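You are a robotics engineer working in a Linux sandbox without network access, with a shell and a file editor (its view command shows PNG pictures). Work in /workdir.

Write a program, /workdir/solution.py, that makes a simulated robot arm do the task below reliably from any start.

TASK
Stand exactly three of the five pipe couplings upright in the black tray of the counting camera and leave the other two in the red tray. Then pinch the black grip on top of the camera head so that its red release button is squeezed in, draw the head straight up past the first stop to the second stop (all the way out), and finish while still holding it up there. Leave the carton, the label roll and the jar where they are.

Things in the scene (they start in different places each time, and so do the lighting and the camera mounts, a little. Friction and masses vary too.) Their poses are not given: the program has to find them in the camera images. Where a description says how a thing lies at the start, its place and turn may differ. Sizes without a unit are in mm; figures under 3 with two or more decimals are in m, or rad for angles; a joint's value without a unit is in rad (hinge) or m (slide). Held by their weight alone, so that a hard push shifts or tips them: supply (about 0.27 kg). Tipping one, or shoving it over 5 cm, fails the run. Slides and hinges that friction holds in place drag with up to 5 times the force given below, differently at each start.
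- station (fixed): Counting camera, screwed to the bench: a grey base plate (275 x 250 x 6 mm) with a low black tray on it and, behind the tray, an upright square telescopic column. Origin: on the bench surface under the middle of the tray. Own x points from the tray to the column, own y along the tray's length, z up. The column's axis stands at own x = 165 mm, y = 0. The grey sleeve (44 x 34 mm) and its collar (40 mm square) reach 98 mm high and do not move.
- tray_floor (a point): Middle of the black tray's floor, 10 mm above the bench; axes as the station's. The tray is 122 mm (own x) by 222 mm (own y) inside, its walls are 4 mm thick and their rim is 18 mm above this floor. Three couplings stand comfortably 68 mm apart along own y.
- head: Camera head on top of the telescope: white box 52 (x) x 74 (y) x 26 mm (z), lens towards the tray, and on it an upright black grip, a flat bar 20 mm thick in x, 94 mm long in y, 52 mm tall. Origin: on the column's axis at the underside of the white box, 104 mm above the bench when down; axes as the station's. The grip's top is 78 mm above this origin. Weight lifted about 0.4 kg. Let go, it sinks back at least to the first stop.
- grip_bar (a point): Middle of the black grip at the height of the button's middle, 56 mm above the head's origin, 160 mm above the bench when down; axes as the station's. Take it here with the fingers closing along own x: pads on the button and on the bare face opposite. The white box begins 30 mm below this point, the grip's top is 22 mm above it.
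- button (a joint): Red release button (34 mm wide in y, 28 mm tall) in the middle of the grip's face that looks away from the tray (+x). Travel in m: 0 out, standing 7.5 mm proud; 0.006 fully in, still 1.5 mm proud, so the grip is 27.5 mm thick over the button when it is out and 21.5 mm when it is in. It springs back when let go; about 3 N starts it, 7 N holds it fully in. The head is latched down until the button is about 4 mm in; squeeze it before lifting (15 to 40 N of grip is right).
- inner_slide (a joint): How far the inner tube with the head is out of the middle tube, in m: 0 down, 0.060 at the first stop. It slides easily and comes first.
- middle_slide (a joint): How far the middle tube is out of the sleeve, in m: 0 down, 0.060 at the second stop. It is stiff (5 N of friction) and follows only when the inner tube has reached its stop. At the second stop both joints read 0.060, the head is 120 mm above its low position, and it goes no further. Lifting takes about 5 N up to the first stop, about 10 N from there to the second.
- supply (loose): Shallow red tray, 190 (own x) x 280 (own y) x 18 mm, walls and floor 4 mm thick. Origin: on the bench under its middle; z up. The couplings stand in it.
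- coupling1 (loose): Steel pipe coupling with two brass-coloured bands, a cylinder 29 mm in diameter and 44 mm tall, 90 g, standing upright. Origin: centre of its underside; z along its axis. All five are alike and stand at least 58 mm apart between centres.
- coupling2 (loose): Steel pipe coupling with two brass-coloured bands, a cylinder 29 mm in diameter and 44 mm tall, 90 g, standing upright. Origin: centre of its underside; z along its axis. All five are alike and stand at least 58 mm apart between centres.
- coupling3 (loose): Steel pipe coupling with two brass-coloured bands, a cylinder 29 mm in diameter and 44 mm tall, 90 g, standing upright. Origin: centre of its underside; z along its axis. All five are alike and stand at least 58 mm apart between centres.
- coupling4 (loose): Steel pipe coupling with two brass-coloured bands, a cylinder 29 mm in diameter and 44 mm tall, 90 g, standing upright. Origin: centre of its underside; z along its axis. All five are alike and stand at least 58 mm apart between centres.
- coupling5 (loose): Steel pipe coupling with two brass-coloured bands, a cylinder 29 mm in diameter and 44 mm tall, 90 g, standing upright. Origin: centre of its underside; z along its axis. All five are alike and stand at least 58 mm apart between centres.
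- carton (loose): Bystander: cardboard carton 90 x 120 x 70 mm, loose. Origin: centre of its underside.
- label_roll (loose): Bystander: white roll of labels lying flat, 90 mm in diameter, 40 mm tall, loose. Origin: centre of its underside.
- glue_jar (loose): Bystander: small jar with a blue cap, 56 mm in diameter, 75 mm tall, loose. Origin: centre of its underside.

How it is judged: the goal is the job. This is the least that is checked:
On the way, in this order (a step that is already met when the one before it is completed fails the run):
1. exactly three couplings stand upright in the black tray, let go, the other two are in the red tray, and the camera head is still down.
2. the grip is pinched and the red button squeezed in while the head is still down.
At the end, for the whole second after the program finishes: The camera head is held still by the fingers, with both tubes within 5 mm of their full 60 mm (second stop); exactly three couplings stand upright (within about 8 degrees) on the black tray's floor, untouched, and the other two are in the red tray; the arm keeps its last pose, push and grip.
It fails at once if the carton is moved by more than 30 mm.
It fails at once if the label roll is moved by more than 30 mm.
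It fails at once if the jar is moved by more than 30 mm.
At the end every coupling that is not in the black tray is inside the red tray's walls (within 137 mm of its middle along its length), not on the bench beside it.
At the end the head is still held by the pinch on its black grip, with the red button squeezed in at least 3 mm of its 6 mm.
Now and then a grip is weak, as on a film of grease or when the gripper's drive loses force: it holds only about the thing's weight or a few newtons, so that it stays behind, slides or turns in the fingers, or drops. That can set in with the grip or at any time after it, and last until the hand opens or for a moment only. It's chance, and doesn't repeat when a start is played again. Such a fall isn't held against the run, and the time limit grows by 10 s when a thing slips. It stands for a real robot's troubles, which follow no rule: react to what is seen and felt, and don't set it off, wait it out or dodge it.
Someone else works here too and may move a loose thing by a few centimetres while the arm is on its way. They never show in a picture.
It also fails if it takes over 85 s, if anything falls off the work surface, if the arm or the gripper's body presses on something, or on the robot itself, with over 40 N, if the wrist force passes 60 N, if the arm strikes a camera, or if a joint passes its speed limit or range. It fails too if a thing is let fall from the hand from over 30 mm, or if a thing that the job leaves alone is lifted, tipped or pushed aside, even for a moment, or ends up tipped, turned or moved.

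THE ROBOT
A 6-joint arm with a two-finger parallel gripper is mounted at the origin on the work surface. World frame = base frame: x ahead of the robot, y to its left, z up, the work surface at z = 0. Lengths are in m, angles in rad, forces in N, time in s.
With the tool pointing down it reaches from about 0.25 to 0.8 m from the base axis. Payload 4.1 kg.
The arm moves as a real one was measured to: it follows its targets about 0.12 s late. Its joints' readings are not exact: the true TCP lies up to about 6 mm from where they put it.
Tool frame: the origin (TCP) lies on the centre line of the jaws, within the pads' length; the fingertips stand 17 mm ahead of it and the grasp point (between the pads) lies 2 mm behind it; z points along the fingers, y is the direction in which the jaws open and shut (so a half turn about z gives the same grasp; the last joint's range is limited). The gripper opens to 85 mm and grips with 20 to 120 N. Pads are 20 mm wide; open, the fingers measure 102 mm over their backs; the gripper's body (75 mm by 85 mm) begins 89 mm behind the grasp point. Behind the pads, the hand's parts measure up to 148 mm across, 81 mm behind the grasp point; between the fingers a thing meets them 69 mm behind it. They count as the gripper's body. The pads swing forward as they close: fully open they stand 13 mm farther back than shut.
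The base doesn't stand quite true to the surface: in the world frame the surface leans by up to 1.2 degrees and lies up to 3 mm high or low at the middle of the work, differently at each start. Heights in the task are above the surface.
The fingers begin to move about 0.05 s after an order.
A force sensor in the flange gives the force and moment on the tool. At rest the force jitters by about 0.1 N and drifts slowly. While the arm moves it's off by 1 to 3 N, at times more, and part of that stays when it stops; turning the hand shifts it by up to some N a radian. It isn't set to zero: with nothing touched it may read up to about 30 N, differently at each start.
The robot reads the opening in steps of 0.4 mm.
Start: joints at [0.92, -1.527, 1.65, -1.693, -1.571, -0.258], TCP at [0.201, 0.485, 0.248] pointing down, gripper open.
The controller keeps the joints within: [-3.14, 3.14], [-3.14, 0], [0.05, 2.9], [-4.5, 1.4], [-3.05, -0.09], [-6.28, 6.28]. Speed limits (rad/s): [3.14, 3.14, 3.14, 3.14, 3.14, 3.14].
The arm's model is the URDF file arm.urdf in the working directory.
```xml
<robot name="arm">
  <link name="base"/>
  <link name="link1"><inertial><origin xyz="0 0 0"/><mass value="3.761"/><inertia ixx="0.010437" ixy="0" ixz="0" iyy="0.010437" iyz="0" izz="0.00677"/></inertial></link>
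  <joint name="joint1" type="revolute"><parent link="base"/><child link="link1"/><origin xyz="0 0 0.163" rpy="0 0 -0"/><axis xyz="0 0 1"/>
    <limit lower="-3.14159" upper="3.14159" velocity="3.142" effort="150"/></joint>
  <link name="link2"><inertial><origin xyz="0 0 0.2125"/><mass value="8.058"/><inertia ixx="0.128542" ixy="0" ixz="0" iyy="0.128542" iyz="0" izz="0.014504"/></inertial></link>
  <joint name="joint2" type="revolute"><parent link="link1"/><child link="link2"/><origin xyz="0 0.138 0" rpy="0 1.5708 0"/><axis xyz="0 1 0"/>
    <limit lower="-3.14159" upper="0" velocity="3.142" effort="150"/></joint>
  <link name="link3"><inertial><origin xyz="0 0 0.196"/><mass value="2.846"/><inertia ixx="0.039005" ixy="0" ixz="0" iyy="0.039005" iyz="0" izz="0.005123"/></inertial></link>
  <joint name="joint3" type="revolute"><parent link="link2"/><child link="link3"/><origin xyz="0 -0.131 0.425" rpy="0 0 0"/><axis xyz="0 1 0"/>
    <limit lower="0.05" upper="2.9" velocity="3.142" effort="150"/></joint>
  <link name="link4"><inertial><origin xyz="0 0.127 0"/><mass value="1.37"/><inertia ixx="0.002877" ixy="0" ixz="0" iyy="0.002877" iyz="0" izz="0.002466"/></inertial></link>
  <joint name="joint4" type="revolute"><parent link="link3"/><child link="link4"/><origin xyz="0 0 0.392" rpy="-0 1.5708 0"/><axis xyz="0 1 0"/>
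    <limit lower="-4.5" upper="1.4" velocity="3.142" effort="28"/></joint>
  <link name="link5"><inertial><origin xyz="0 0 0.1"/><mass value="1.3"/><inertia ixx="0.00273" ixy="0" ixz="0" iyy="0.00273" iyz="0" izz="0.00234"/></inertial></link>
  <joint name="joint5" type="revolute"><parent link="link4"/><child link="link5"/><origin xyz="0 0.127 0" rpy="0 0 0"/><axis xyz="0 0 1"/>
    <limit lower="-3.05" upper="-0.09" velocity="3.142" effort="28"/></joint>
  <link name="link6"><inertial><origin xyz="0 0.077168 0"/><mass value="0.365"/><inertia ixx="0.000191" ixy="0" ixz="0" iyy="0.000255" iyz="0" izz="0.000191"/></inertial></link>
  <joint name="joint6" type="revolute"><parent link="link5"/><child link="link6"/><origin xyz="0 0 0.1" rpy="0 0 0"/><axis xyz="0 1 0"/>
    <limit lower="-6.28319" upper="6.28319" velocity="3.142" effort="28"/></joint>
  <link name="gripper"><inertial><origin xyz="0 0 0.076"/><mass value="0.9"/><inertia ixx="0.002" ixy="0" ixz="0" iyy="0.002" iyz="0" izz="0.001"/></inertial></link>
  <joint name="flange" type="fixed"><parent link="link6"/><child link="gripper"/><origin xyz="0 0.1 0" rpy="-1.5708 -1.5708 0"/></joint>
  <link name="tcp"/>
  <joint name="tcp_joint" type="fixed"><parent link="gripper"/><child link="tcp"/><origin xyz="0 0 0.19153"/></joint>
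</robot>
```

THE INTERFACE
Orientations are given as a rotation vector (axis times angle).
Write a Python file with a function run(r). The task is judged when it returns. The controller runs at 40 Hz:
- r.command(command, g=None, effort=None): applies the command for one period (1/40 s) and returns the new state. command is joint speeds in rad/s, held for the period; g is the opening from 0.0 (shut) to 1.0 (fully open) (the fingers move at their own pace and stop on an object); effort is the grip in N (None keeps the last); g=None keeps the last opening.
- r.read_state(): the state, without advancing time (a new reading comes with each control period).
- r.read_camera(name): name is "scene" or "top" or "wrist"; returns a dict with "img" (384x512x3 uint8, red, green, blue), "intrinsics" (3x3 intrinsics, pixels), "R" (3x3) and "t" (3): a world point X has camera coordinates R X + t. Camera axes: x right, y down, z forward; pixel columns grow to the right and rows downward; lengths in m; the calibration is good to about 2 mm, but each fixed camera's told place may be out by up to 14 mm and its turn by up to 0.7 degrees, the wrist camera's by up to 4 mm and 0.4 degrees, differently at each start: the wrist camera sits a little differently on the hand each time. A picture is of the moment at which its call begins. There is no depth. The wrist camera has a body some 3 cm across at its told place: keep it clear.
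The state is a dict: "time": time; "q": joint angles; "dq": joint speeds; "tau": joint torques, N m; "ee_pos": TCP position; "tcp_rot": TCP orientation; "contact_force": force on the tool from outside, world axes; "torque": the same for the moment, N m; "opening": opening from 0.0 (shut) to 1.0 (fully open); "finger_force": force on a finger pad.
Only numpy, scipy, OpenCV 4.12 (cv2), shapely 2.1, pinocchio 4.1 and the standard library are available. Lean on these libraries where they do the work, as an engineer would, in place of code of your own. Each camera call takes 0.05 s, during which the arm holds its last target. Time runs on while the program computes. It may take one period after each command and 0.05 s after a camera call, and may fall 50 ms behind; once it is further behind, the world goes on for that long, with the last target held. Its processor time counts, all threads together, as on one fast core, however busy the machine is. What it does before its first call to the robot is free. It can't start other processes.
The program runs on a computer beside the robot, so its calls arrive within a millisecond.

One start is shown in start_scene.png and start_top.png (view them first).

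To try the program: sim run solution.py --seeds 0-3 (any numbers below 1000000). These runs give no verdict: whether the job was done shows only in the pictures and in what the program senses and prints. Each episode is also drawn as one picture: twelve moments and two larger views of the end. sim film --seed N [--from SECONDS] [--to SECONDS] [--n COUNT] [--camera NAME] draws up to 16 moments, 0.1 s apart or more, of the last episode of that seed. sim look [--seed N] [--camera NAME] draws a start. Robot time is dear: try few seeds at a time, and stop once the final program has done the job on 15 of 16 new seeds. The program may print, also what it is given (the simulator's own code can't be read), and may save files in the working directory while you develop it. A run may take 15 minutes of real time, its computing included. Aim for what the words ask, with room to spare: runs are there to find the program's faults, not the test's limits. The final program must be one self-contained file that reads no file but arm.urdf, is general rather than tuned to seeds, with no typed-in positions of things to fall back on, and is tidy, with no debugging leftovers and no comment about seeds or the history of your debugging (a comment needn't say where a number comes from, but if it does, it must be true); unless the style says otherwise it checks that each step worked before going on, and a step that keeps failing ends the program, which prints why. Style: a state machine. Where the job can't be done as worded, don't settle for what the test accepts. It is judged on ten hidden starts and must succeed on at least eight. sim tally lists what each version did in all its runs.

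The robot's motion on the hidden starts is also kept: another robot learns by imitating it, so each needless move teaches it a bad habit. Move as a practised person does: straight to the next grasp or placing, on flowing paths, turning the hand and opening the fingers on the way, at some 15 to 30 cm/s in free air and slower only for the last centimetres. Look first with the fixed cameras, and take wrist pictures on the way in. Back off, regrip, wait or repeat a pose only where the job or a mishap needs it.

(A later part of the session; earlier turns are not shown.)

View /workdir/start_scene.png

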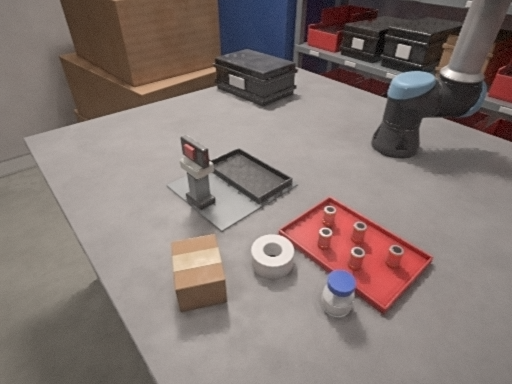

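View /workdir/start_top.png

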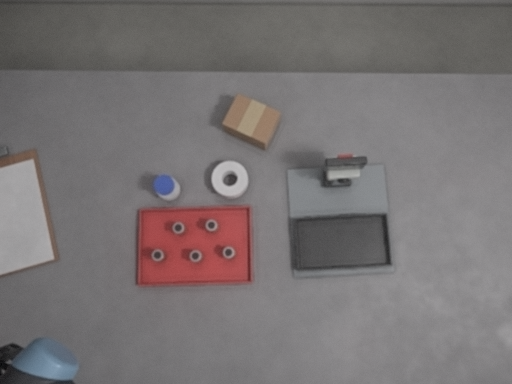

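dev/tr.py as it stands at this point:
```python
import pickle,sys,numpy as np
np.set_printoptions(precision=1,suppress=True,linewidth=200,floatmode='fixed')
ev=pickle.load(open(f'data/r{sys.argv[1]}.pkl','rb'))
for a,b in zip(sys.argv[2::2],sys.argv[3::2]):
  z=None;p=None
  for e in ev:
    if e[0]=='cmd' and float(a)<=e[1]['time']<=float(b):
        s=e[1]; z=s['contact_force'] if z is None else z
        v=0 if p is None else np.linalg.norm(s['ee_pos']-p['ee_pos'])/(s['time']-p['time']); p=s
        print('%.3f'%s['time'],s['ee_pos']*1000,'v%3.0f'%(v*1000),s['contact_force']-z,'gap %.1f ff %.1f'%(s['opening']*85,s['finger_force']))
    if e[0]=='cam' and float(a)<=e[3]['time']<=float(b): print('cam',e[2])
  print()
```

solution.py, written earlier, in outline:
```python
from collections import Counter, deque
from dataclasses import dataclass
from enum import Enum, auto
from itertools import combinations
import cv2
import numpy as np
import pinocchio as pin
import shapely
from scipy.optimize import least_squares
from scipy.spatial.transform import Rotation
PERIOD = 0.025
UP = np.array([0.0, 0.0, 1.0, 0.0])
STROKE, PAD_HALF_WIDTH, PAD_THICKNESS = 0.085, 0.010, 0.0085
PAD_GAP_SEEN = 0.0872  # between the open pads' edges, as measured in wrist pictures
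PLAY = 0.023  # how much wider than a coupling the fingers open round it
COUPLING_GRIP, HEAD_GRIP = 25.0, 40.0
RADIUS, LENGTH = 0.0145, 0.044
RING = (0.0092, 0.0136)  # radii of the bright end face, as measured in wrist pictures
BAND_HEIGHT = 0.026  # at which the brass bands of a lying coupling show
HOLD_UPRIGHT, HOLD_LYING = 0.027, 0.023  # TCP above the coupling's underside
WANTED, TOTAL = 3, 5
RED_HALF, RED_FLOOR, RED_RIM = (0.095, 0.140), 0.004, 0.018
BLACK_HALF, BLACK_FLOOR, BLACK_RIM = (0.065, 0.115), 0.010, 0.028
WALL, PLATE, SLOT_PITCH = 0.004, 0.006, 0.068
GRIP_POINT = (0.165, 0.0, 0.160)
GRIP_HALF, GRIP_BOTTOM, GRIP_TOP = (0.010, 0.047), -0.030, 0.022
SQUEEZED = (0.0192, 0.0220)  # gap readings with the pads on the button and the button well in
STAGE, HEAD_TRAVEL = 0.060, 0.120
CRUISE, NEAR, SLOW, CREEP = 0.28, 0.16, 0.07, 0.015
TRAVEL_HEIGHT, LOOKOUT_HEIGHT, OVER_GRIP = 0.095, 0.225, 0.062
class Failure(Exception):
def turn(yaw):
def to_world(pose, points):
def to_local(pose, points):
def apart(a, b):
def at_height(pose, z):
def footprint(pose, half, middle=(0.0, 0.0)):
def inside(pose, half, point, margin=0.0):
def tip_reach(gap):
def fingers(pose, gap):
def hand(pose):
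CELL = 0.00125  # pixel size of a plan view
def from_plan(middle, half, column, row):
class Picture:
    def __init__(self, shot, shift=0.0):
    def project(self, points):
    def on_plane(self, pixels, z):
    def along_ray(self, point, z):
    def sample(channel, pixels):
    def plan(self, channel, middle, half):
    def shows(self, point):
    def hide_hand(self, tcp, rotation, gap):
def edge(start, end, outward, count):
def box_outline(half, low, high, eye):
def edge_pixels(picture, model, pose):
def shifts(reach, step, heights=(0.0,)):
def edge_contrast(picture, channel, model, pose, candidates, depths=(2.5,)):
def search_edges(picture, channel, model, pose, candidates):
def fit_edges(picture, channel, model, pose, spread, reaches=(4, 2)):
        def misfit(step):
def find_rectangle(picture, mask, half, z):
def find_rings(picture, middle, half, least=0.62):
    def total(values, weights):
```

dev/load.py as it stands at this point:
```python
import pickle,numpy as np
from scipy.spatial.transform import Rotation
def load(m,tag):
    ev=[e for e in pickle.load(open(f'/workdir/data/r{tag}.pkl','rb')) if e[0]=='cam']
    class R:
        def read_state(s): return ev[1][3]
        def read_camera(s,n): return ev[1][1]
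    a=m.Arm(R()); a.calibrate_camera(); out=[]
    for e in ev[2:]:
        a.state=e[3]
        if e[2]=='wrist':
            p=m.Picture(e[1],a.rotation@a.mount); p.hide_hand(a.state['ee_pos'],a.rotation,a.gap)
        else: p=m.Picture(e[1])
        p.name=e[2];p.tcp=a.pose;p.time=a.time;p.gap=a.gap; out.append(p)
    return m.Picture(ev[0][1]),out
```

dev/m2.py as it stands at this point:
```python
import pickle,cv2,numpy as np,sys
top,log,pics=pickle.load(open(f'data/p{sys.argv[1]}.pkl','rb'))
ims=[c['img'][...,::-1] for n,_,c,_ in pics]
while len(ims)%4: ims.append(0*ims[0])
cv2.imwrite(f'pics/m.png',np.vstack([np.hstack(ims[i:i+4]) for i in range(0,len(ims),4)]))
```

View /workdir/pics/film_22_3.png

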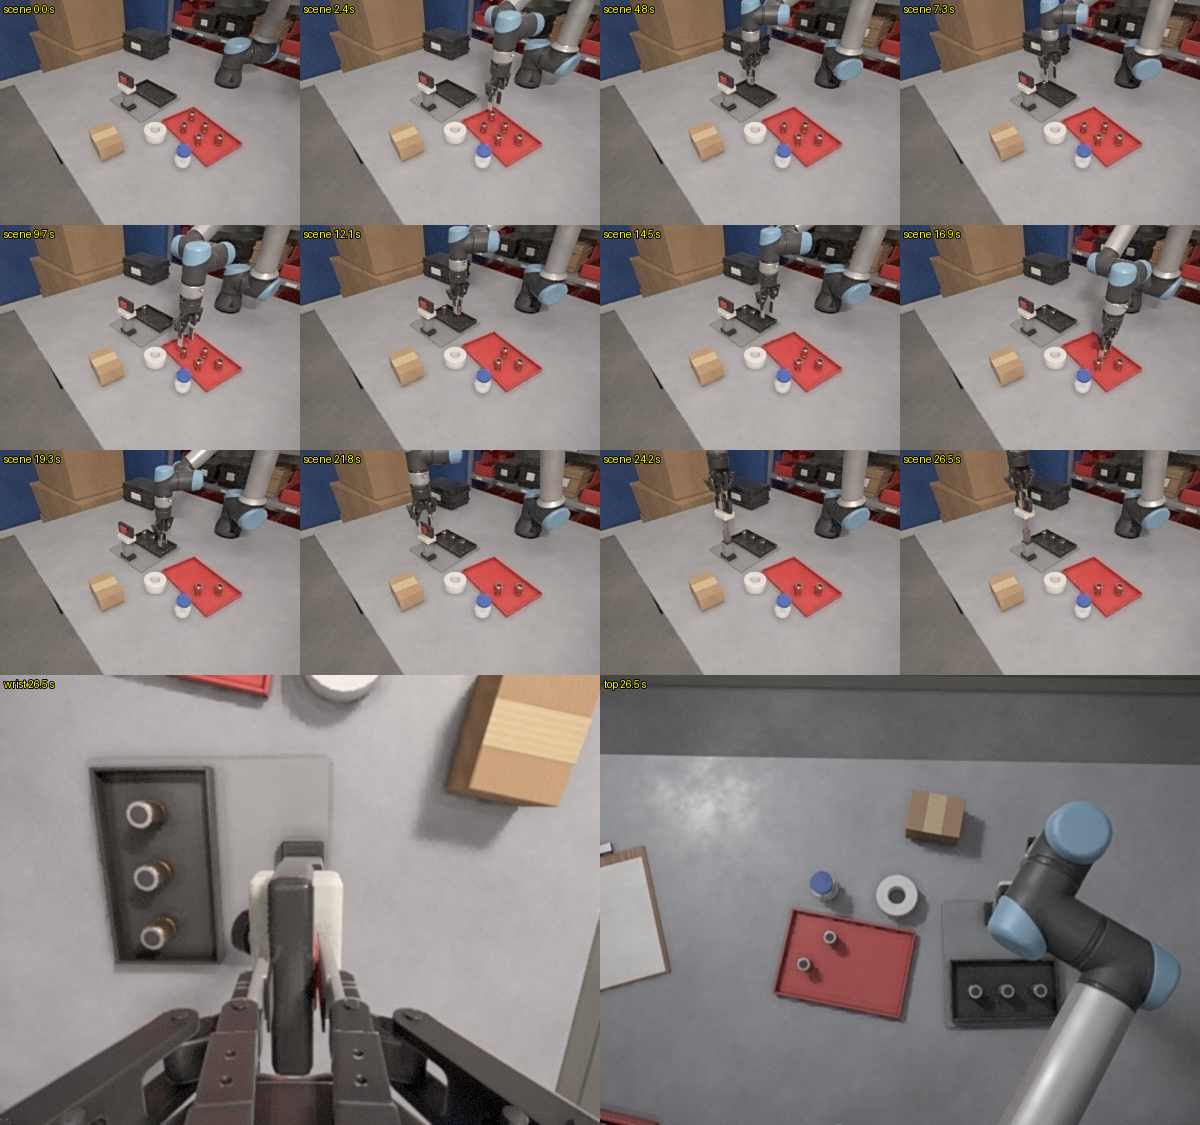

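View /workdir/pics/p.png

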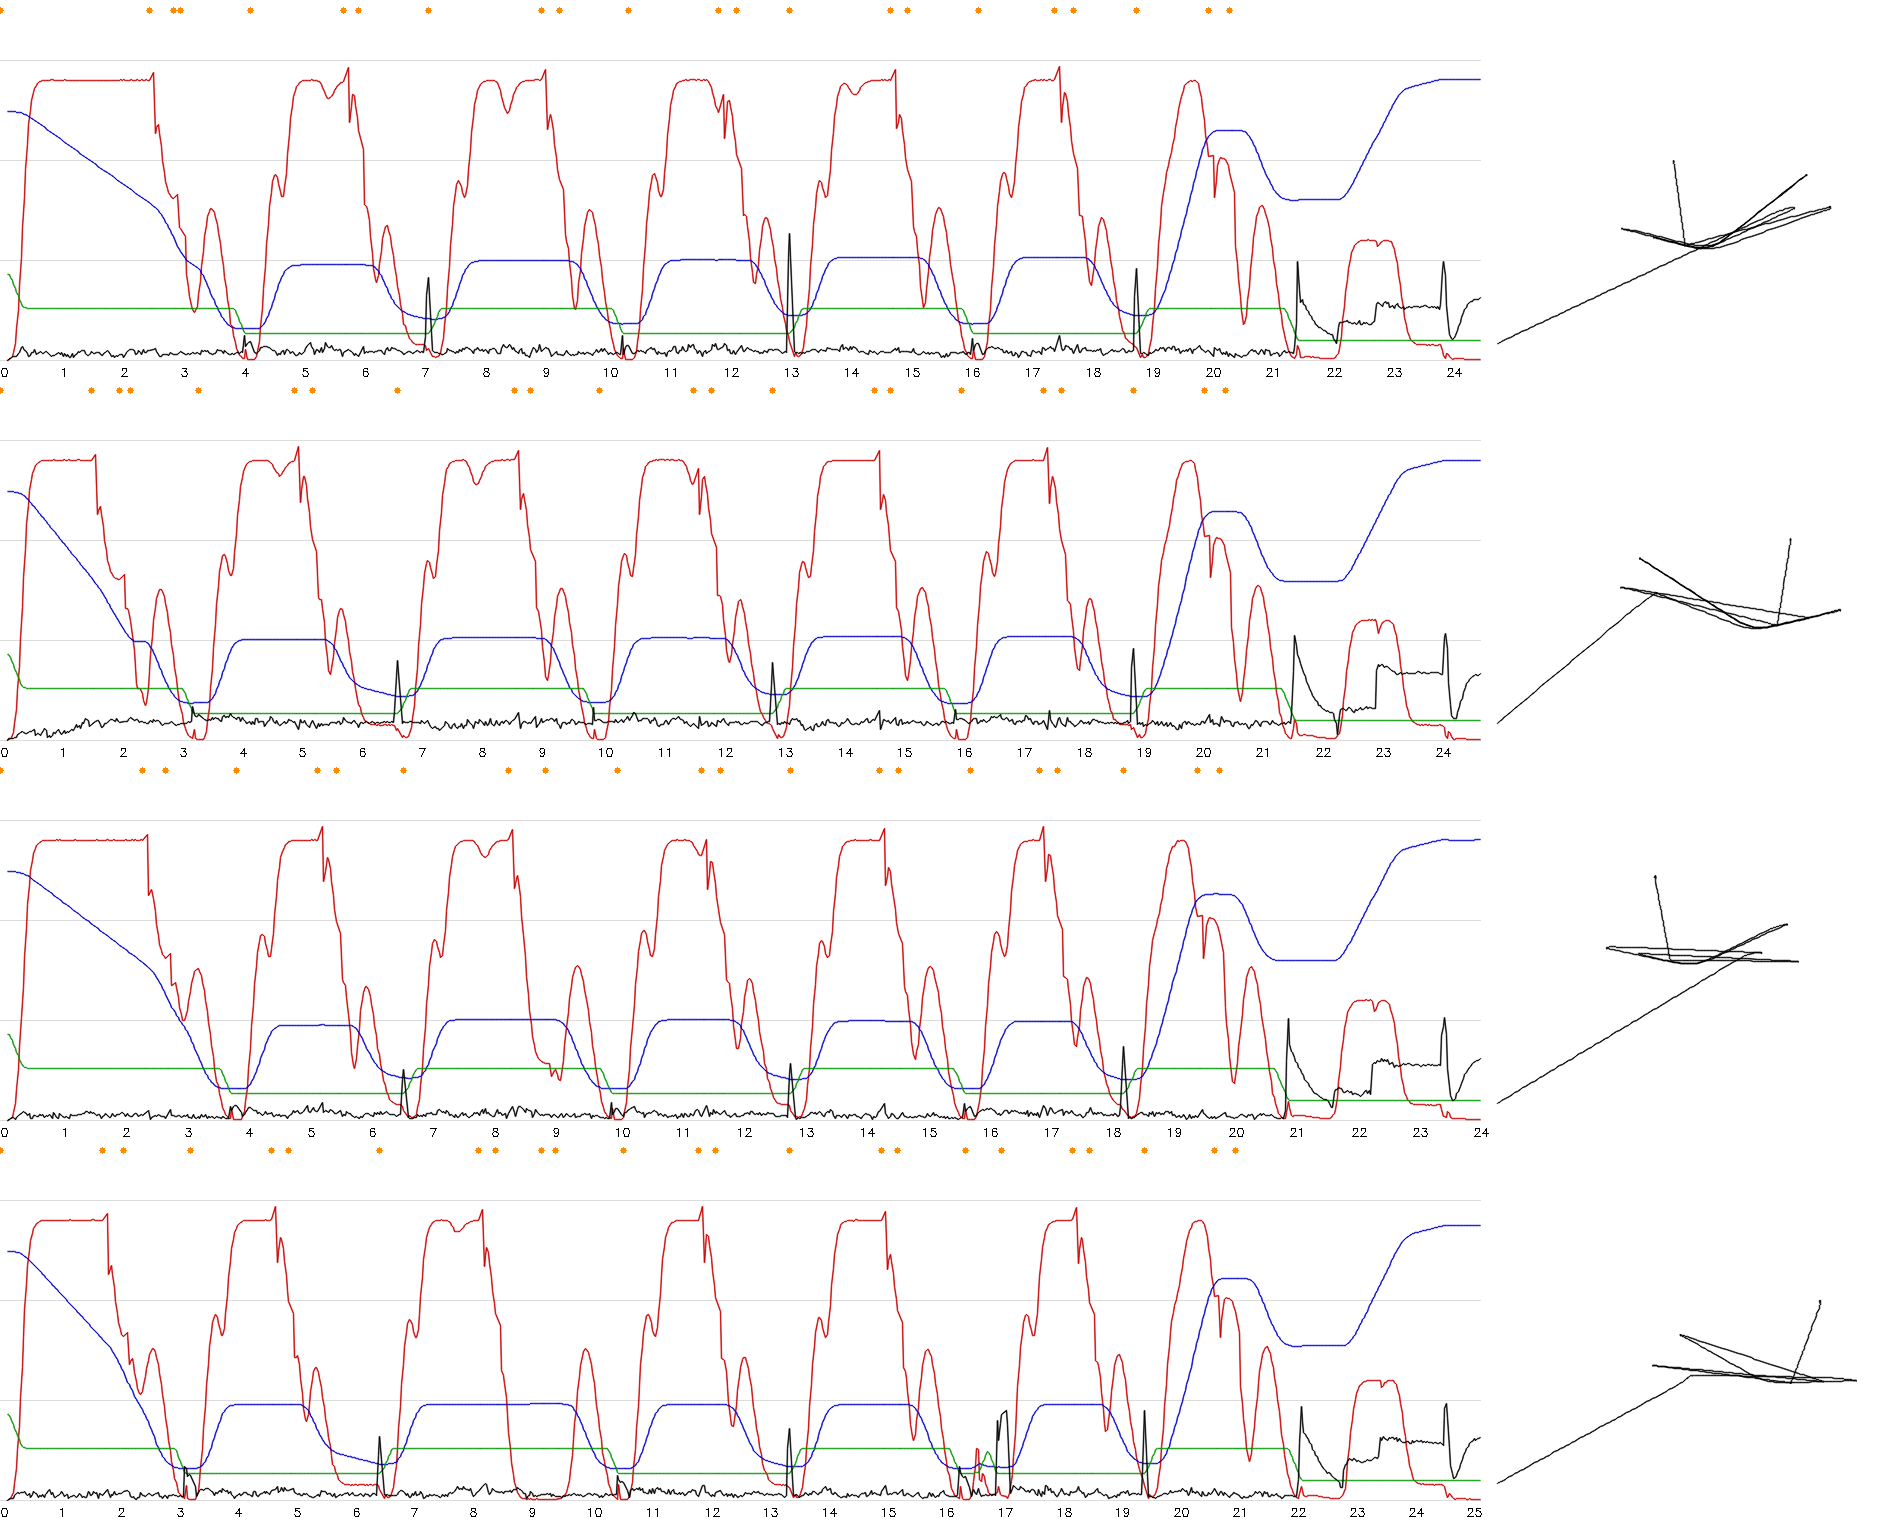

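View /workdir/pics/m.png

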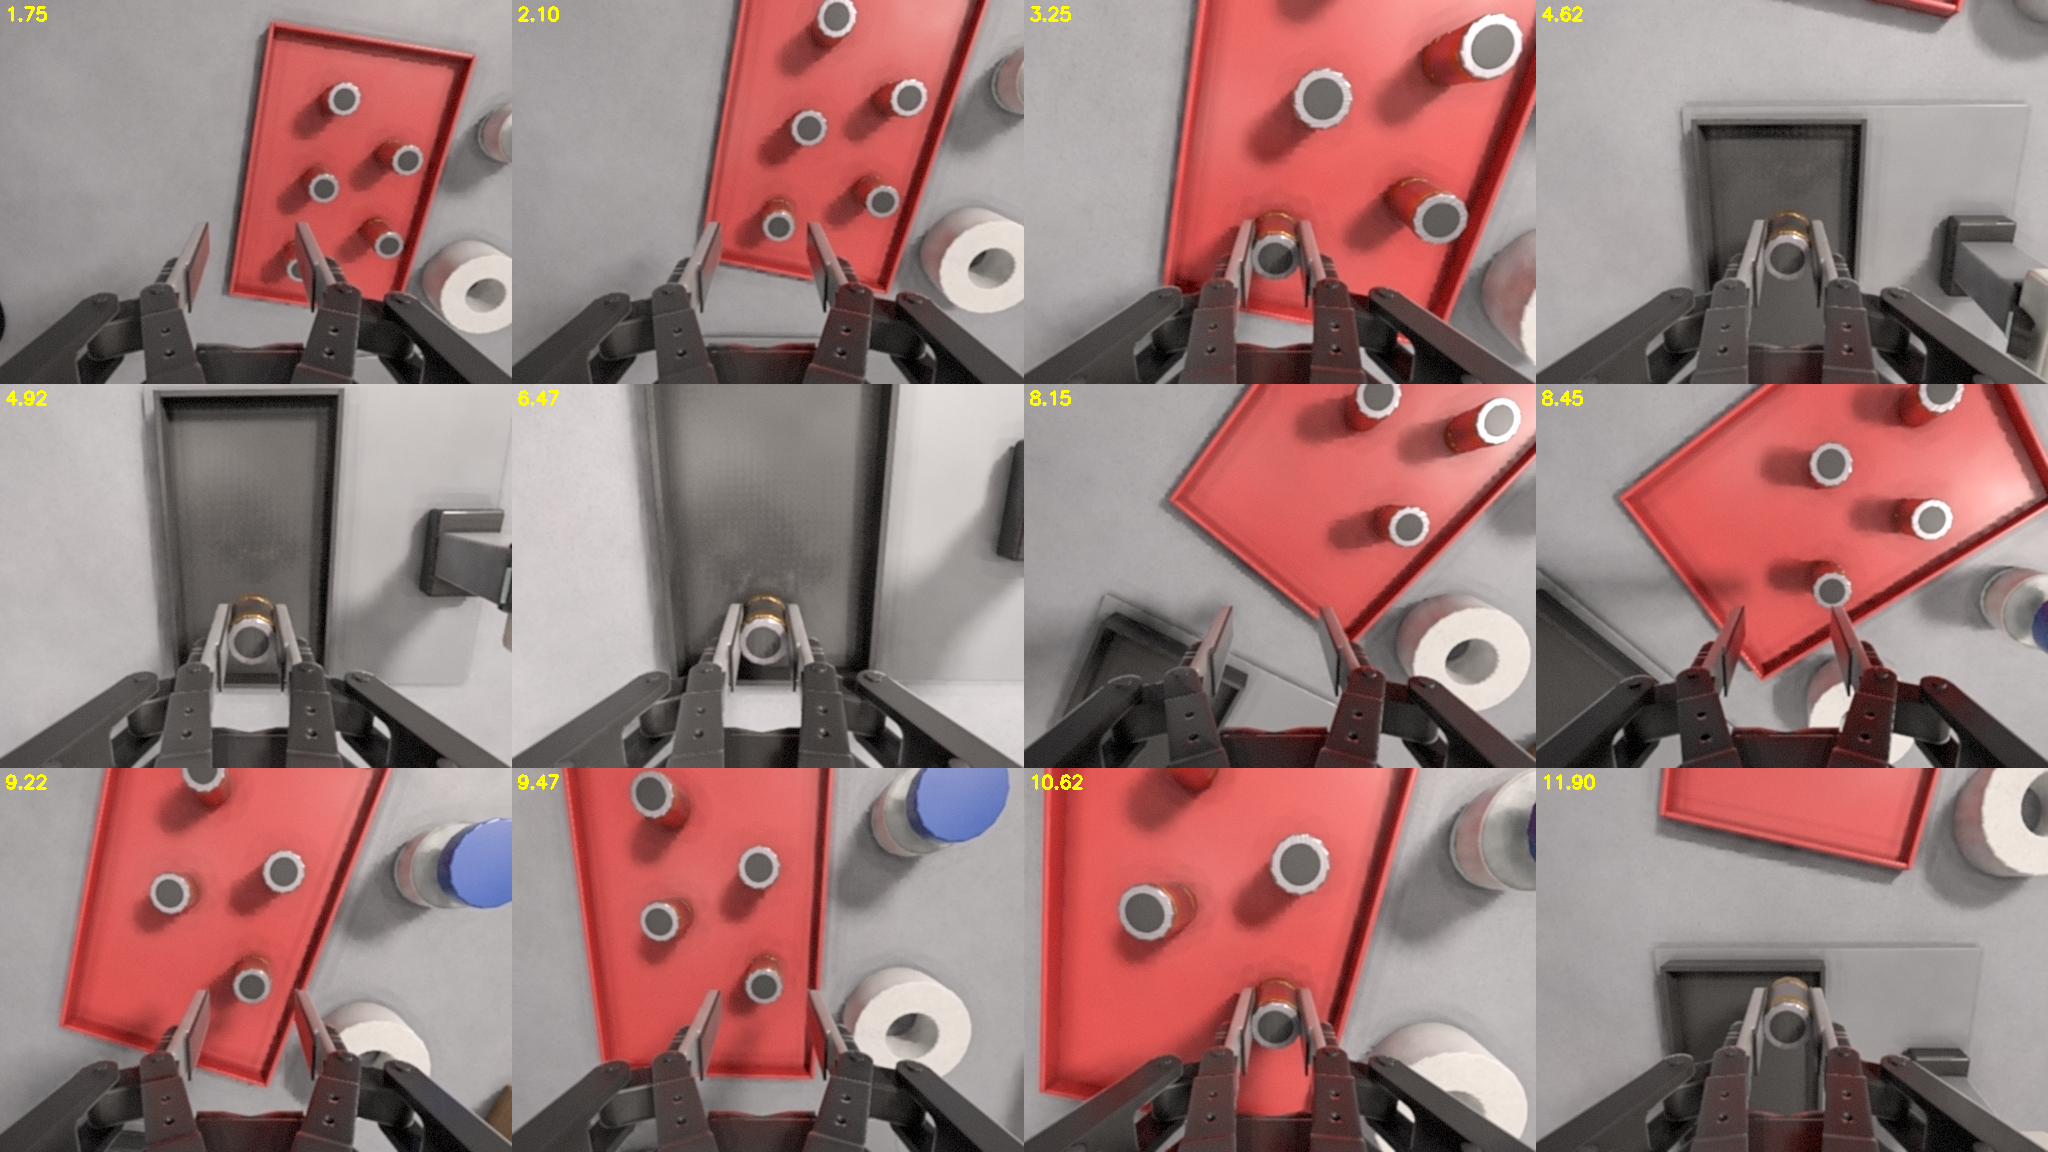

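```bash
cd /workdir; cat > dev/t5.py <<'E'
import sys; sys.path.insert(0,'dev'); sys.path.insert(0,'.')
import solution as m, cv2, numpy as np, pickle
from load import load
np.set_printoptions(precision=1,suppress=True,linewidth=200)
ims=[]
for tag in sys.argv[1:]:
    top,P=load(m,tag); S=[e[1] for e in pickle.load(open(f'data/r{tag}.pkl','rb')) if e[0]=='cmd']
    p=P[-1]; s=[s for s in S if s['time']>p.time and s['opening']<.25][22]
    x=m.Rotation.from_rotvec(s['tcp_rot']).as_matrix()[:,0]; true=np.r_[s['ee_pos'],np.arctan2(x[1],x[0])-np.pi/2]; true[:3]=m.to_world(true,(-.00075,0,.002))
    print(tag,'eye',m.to_local(true,p.eye)*1000)
    for low in (-.03,.022):
        model=m.box_outline(m.GRIP_HALF,low,m.GRIP_TOP,m.to_local(true,p.eye)*[1,0,1])
        h,q=m.fit_edges(p,p.light,model,m.search_edges(p,p.light,model,true+[0,0,.003,0],m.shifts(.014,.002)),(.005,.005,.002,.02))
        print('  ',low,m.to_local(true,h[:3])*1000,round(np.degrees(h[3]-true[3]),2),round(q,2))
    im=cv2.resize(p.rgb[...,::-1],None,fx=4,fy=4,interpolation=cv2.INTER_CUBIC)
    for u in m.edge_pixels(p,model,true)[0]: cv2.circle(im,tuple(int(v) for v in (u+.5)*4),2,(0,255,0),-1)
    c=(p.project(true[:3])*4).astype(int); ims.append(im[c[1]-380:c[1]+380,c[0]-220:c[0]+220])
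cv2.imwrite('pics/m.png',np.hstack(ims))
E
python3 dev/t5.py 0913 9214 0531 5526; python3 dev/tr.py 9214 21.3 22.2
```

View /workdir/pics/m.png

```text
0913 eye [-20.   69.5 239.6]
   -0.03 [ 1.5  0.1 -0.6] 0.35 0.7
   0.022 [-0.8 -0.1 -1.2] 0.32 0.8
9214 eye [-20.   87.6 240.5]
   -0.03 [ 3.  -0.2 -0.6] -0.07 0.64
   0.022 [ 0.2 -0.2 -0.6] -0.11 0.75
0531 eye [-20.   72.2 238.4]
   -0.03 [ 2.5  0.2 -0.5] 0.44 0.64
   0.022 [ 0.1 -0.  -1. ] 0.4 0.82
5526 eye [-23.7  82.8 237.1]
   -0.03 [ 2.3  0.1 -0.4] 0.03 0.62
   0.022 [-0.9 -0.1 -1.1] 0.43 0.77
21.300 [ 585.9 -125.8  164.3] v  0 [0.0 0.0 0.0] gap 51.9 ff 0.0
21.325 [ 585.9 -125.8  162.8] v 58 [-0.2 -0.2 -0.2] gap 51.9 ff 0.0
21.350 [ 585.9 -125.8  161.6] v 48 [-0.6 -0.1 -0.2] gap 51.9 ff 0.0
21.375 [ 585.9 -125.8  160.7] v 38 [-0.5 -0.8 -0.1] gap 51.9 ff 0.0
21.400 [ 586.0 -125.8  160.0] v 28 [-0.4 -0.4  0.2] gap 51.9 ff 0.0
21.425 [ 586.0 -125.8  159.4] v 23 [-0.1 -0.2  0.3] gap 51.9 ff 0.0
21.450 [ 585.9 -125.8  159.0] v 16 [-0.2 -0.3  0.3] gap 49.7 ff 0.0
21.475 [ 586.0 -125.8  158.8] v 11 [-0.1  0.1  0.3] gap 46.2 ff 0.0
21.500 [ 586.0 -125.8  158.6] v  7 [-0.6 -0.2  0.5] gap 42.4 ff 0.0
21.525 [ 586.0 -125.8  158.5] v  4 [-0.3 -0.1  0.4] gap 38.5 ff 0.0
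21.550 [ 586.0 -125.8  158.4] v  3 [-0.2  0.2  0.6] gap 35.0 ff 0.0
21.575 [ 586.0 -125.8  158.4] v  2 [-0.4 -0.1  0.4] gap 31.2 ff 0.0
21.600 [ 586.0 -125.8  158.3] v  1 [-7.1 -2.3  4.7] gap 27.3 ff 3.4
21.625 [ 585.8 -126.0  158.5] v 12 [-13.3  -1.9  13.6] gap 23.8 ff 11.6
21.650 [ 585.4 -126.3  158.6] v 20 [-18.2  -1.6  21.1] gap 20.3 ff 24.6
21.675 [ 585.0 -126.4  158.8] v 16 [-18.5  -0.5  17.6] gap 19.6 ff 42.7
21.700 [ 584.9 -126.4  158.8] v  7 [-16.8  -1.2  16.1] gap 19.6 ff 42.7
21.725 [ 584.8 -126.4  158.8] v  4 [-16.1  -1.7  15.3] gap 19.6 ff 42.6
21.750 [ 584.7 -126.4  158.8] v  4 [-15.0  -1.4  14.6] gap 19.6 ff 42.6
21.775 [ 584.6 -126.4  158.8] v  5 [-14.0  -1.6  13.7] gap 19.6 ff 42.6
21.800 [ 584.4 -126.4  158.8] v  5 [-13.2  -1.4  13.4] gap 19.6 ff 42.7
21.825 [ 584.3 -126.4  158.8] v  5 [-12.2  -1.4  12.7] gap 19.6 ff 42.7
21.850 [ 584.2 -126.4  158.8] v  5 [-11.3  -1.6  12.0] gap 19.6 ff 42.7
21.875 [ 584.0 -126.3  158.8] v  5 [-10.5  -1.8  11.3] gap 19.6 ff 42.7
21.900 [ 583.9 -126.3  158.8] v  5 [-9.7 -1.6 10.9] gap 19.6 ff 42.7
21.925 [ 583.8 -126.3  158.8] v  4 [-9.1 -2.1 10.0] gap 19.6 ff 42.7
21.950 [ 583.7 -126.3  158.8] v  4 [-8.2 -1.9  9.6] gap 19.6 ff 42.7
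21.975 [ 583.6 -126.3  158.8] v  3 [-7.9 -2.0  9.1] gap 19.6 ff 42.7
22.000 [ 583.6 -126.3  158.8] v  4 [-7.1 -2.1  9.1] gap 19.6 ff 42.8
22.025 [ 583.5 -126.3  158.8] v  3 [-6.7 -2.0  8.7] gap 19.6 ff 42.8
22.050 [ 583.4 -126.3  158.8] v  3 [-5.8 -2.3  8.2] gap 19.6 ff 42.8
22.075 [ 583.3 -126.3  158.8] v  3 [-5.4 -2.0  8.1] gap 19.6 ff 42.8
22.100 [ 583.3 -126.3  158.8] v  2 [-5.0 -1.9  7.9] gap 19.6 ff 42.8
22.125 [ 583.2 -126.3  158.8] v  2 [-4.9 -2.0  7.4] gap 19.6 ff 42.8
22.150 [ 583.2 -126.3  158.8] v  2 [-4.5 -2.0  7.5] gap 19.6 ff 42.8
22.175 [ 583.1 -126.3  158.8] v  1 [-4.1 -2.0  7.0] gap 19.6 ff 42.8
22.200 [ 583.1 -126.3  158.8] v  2 [-3.9 -2.2  7.4] gap 19.6 ff 42.8
```

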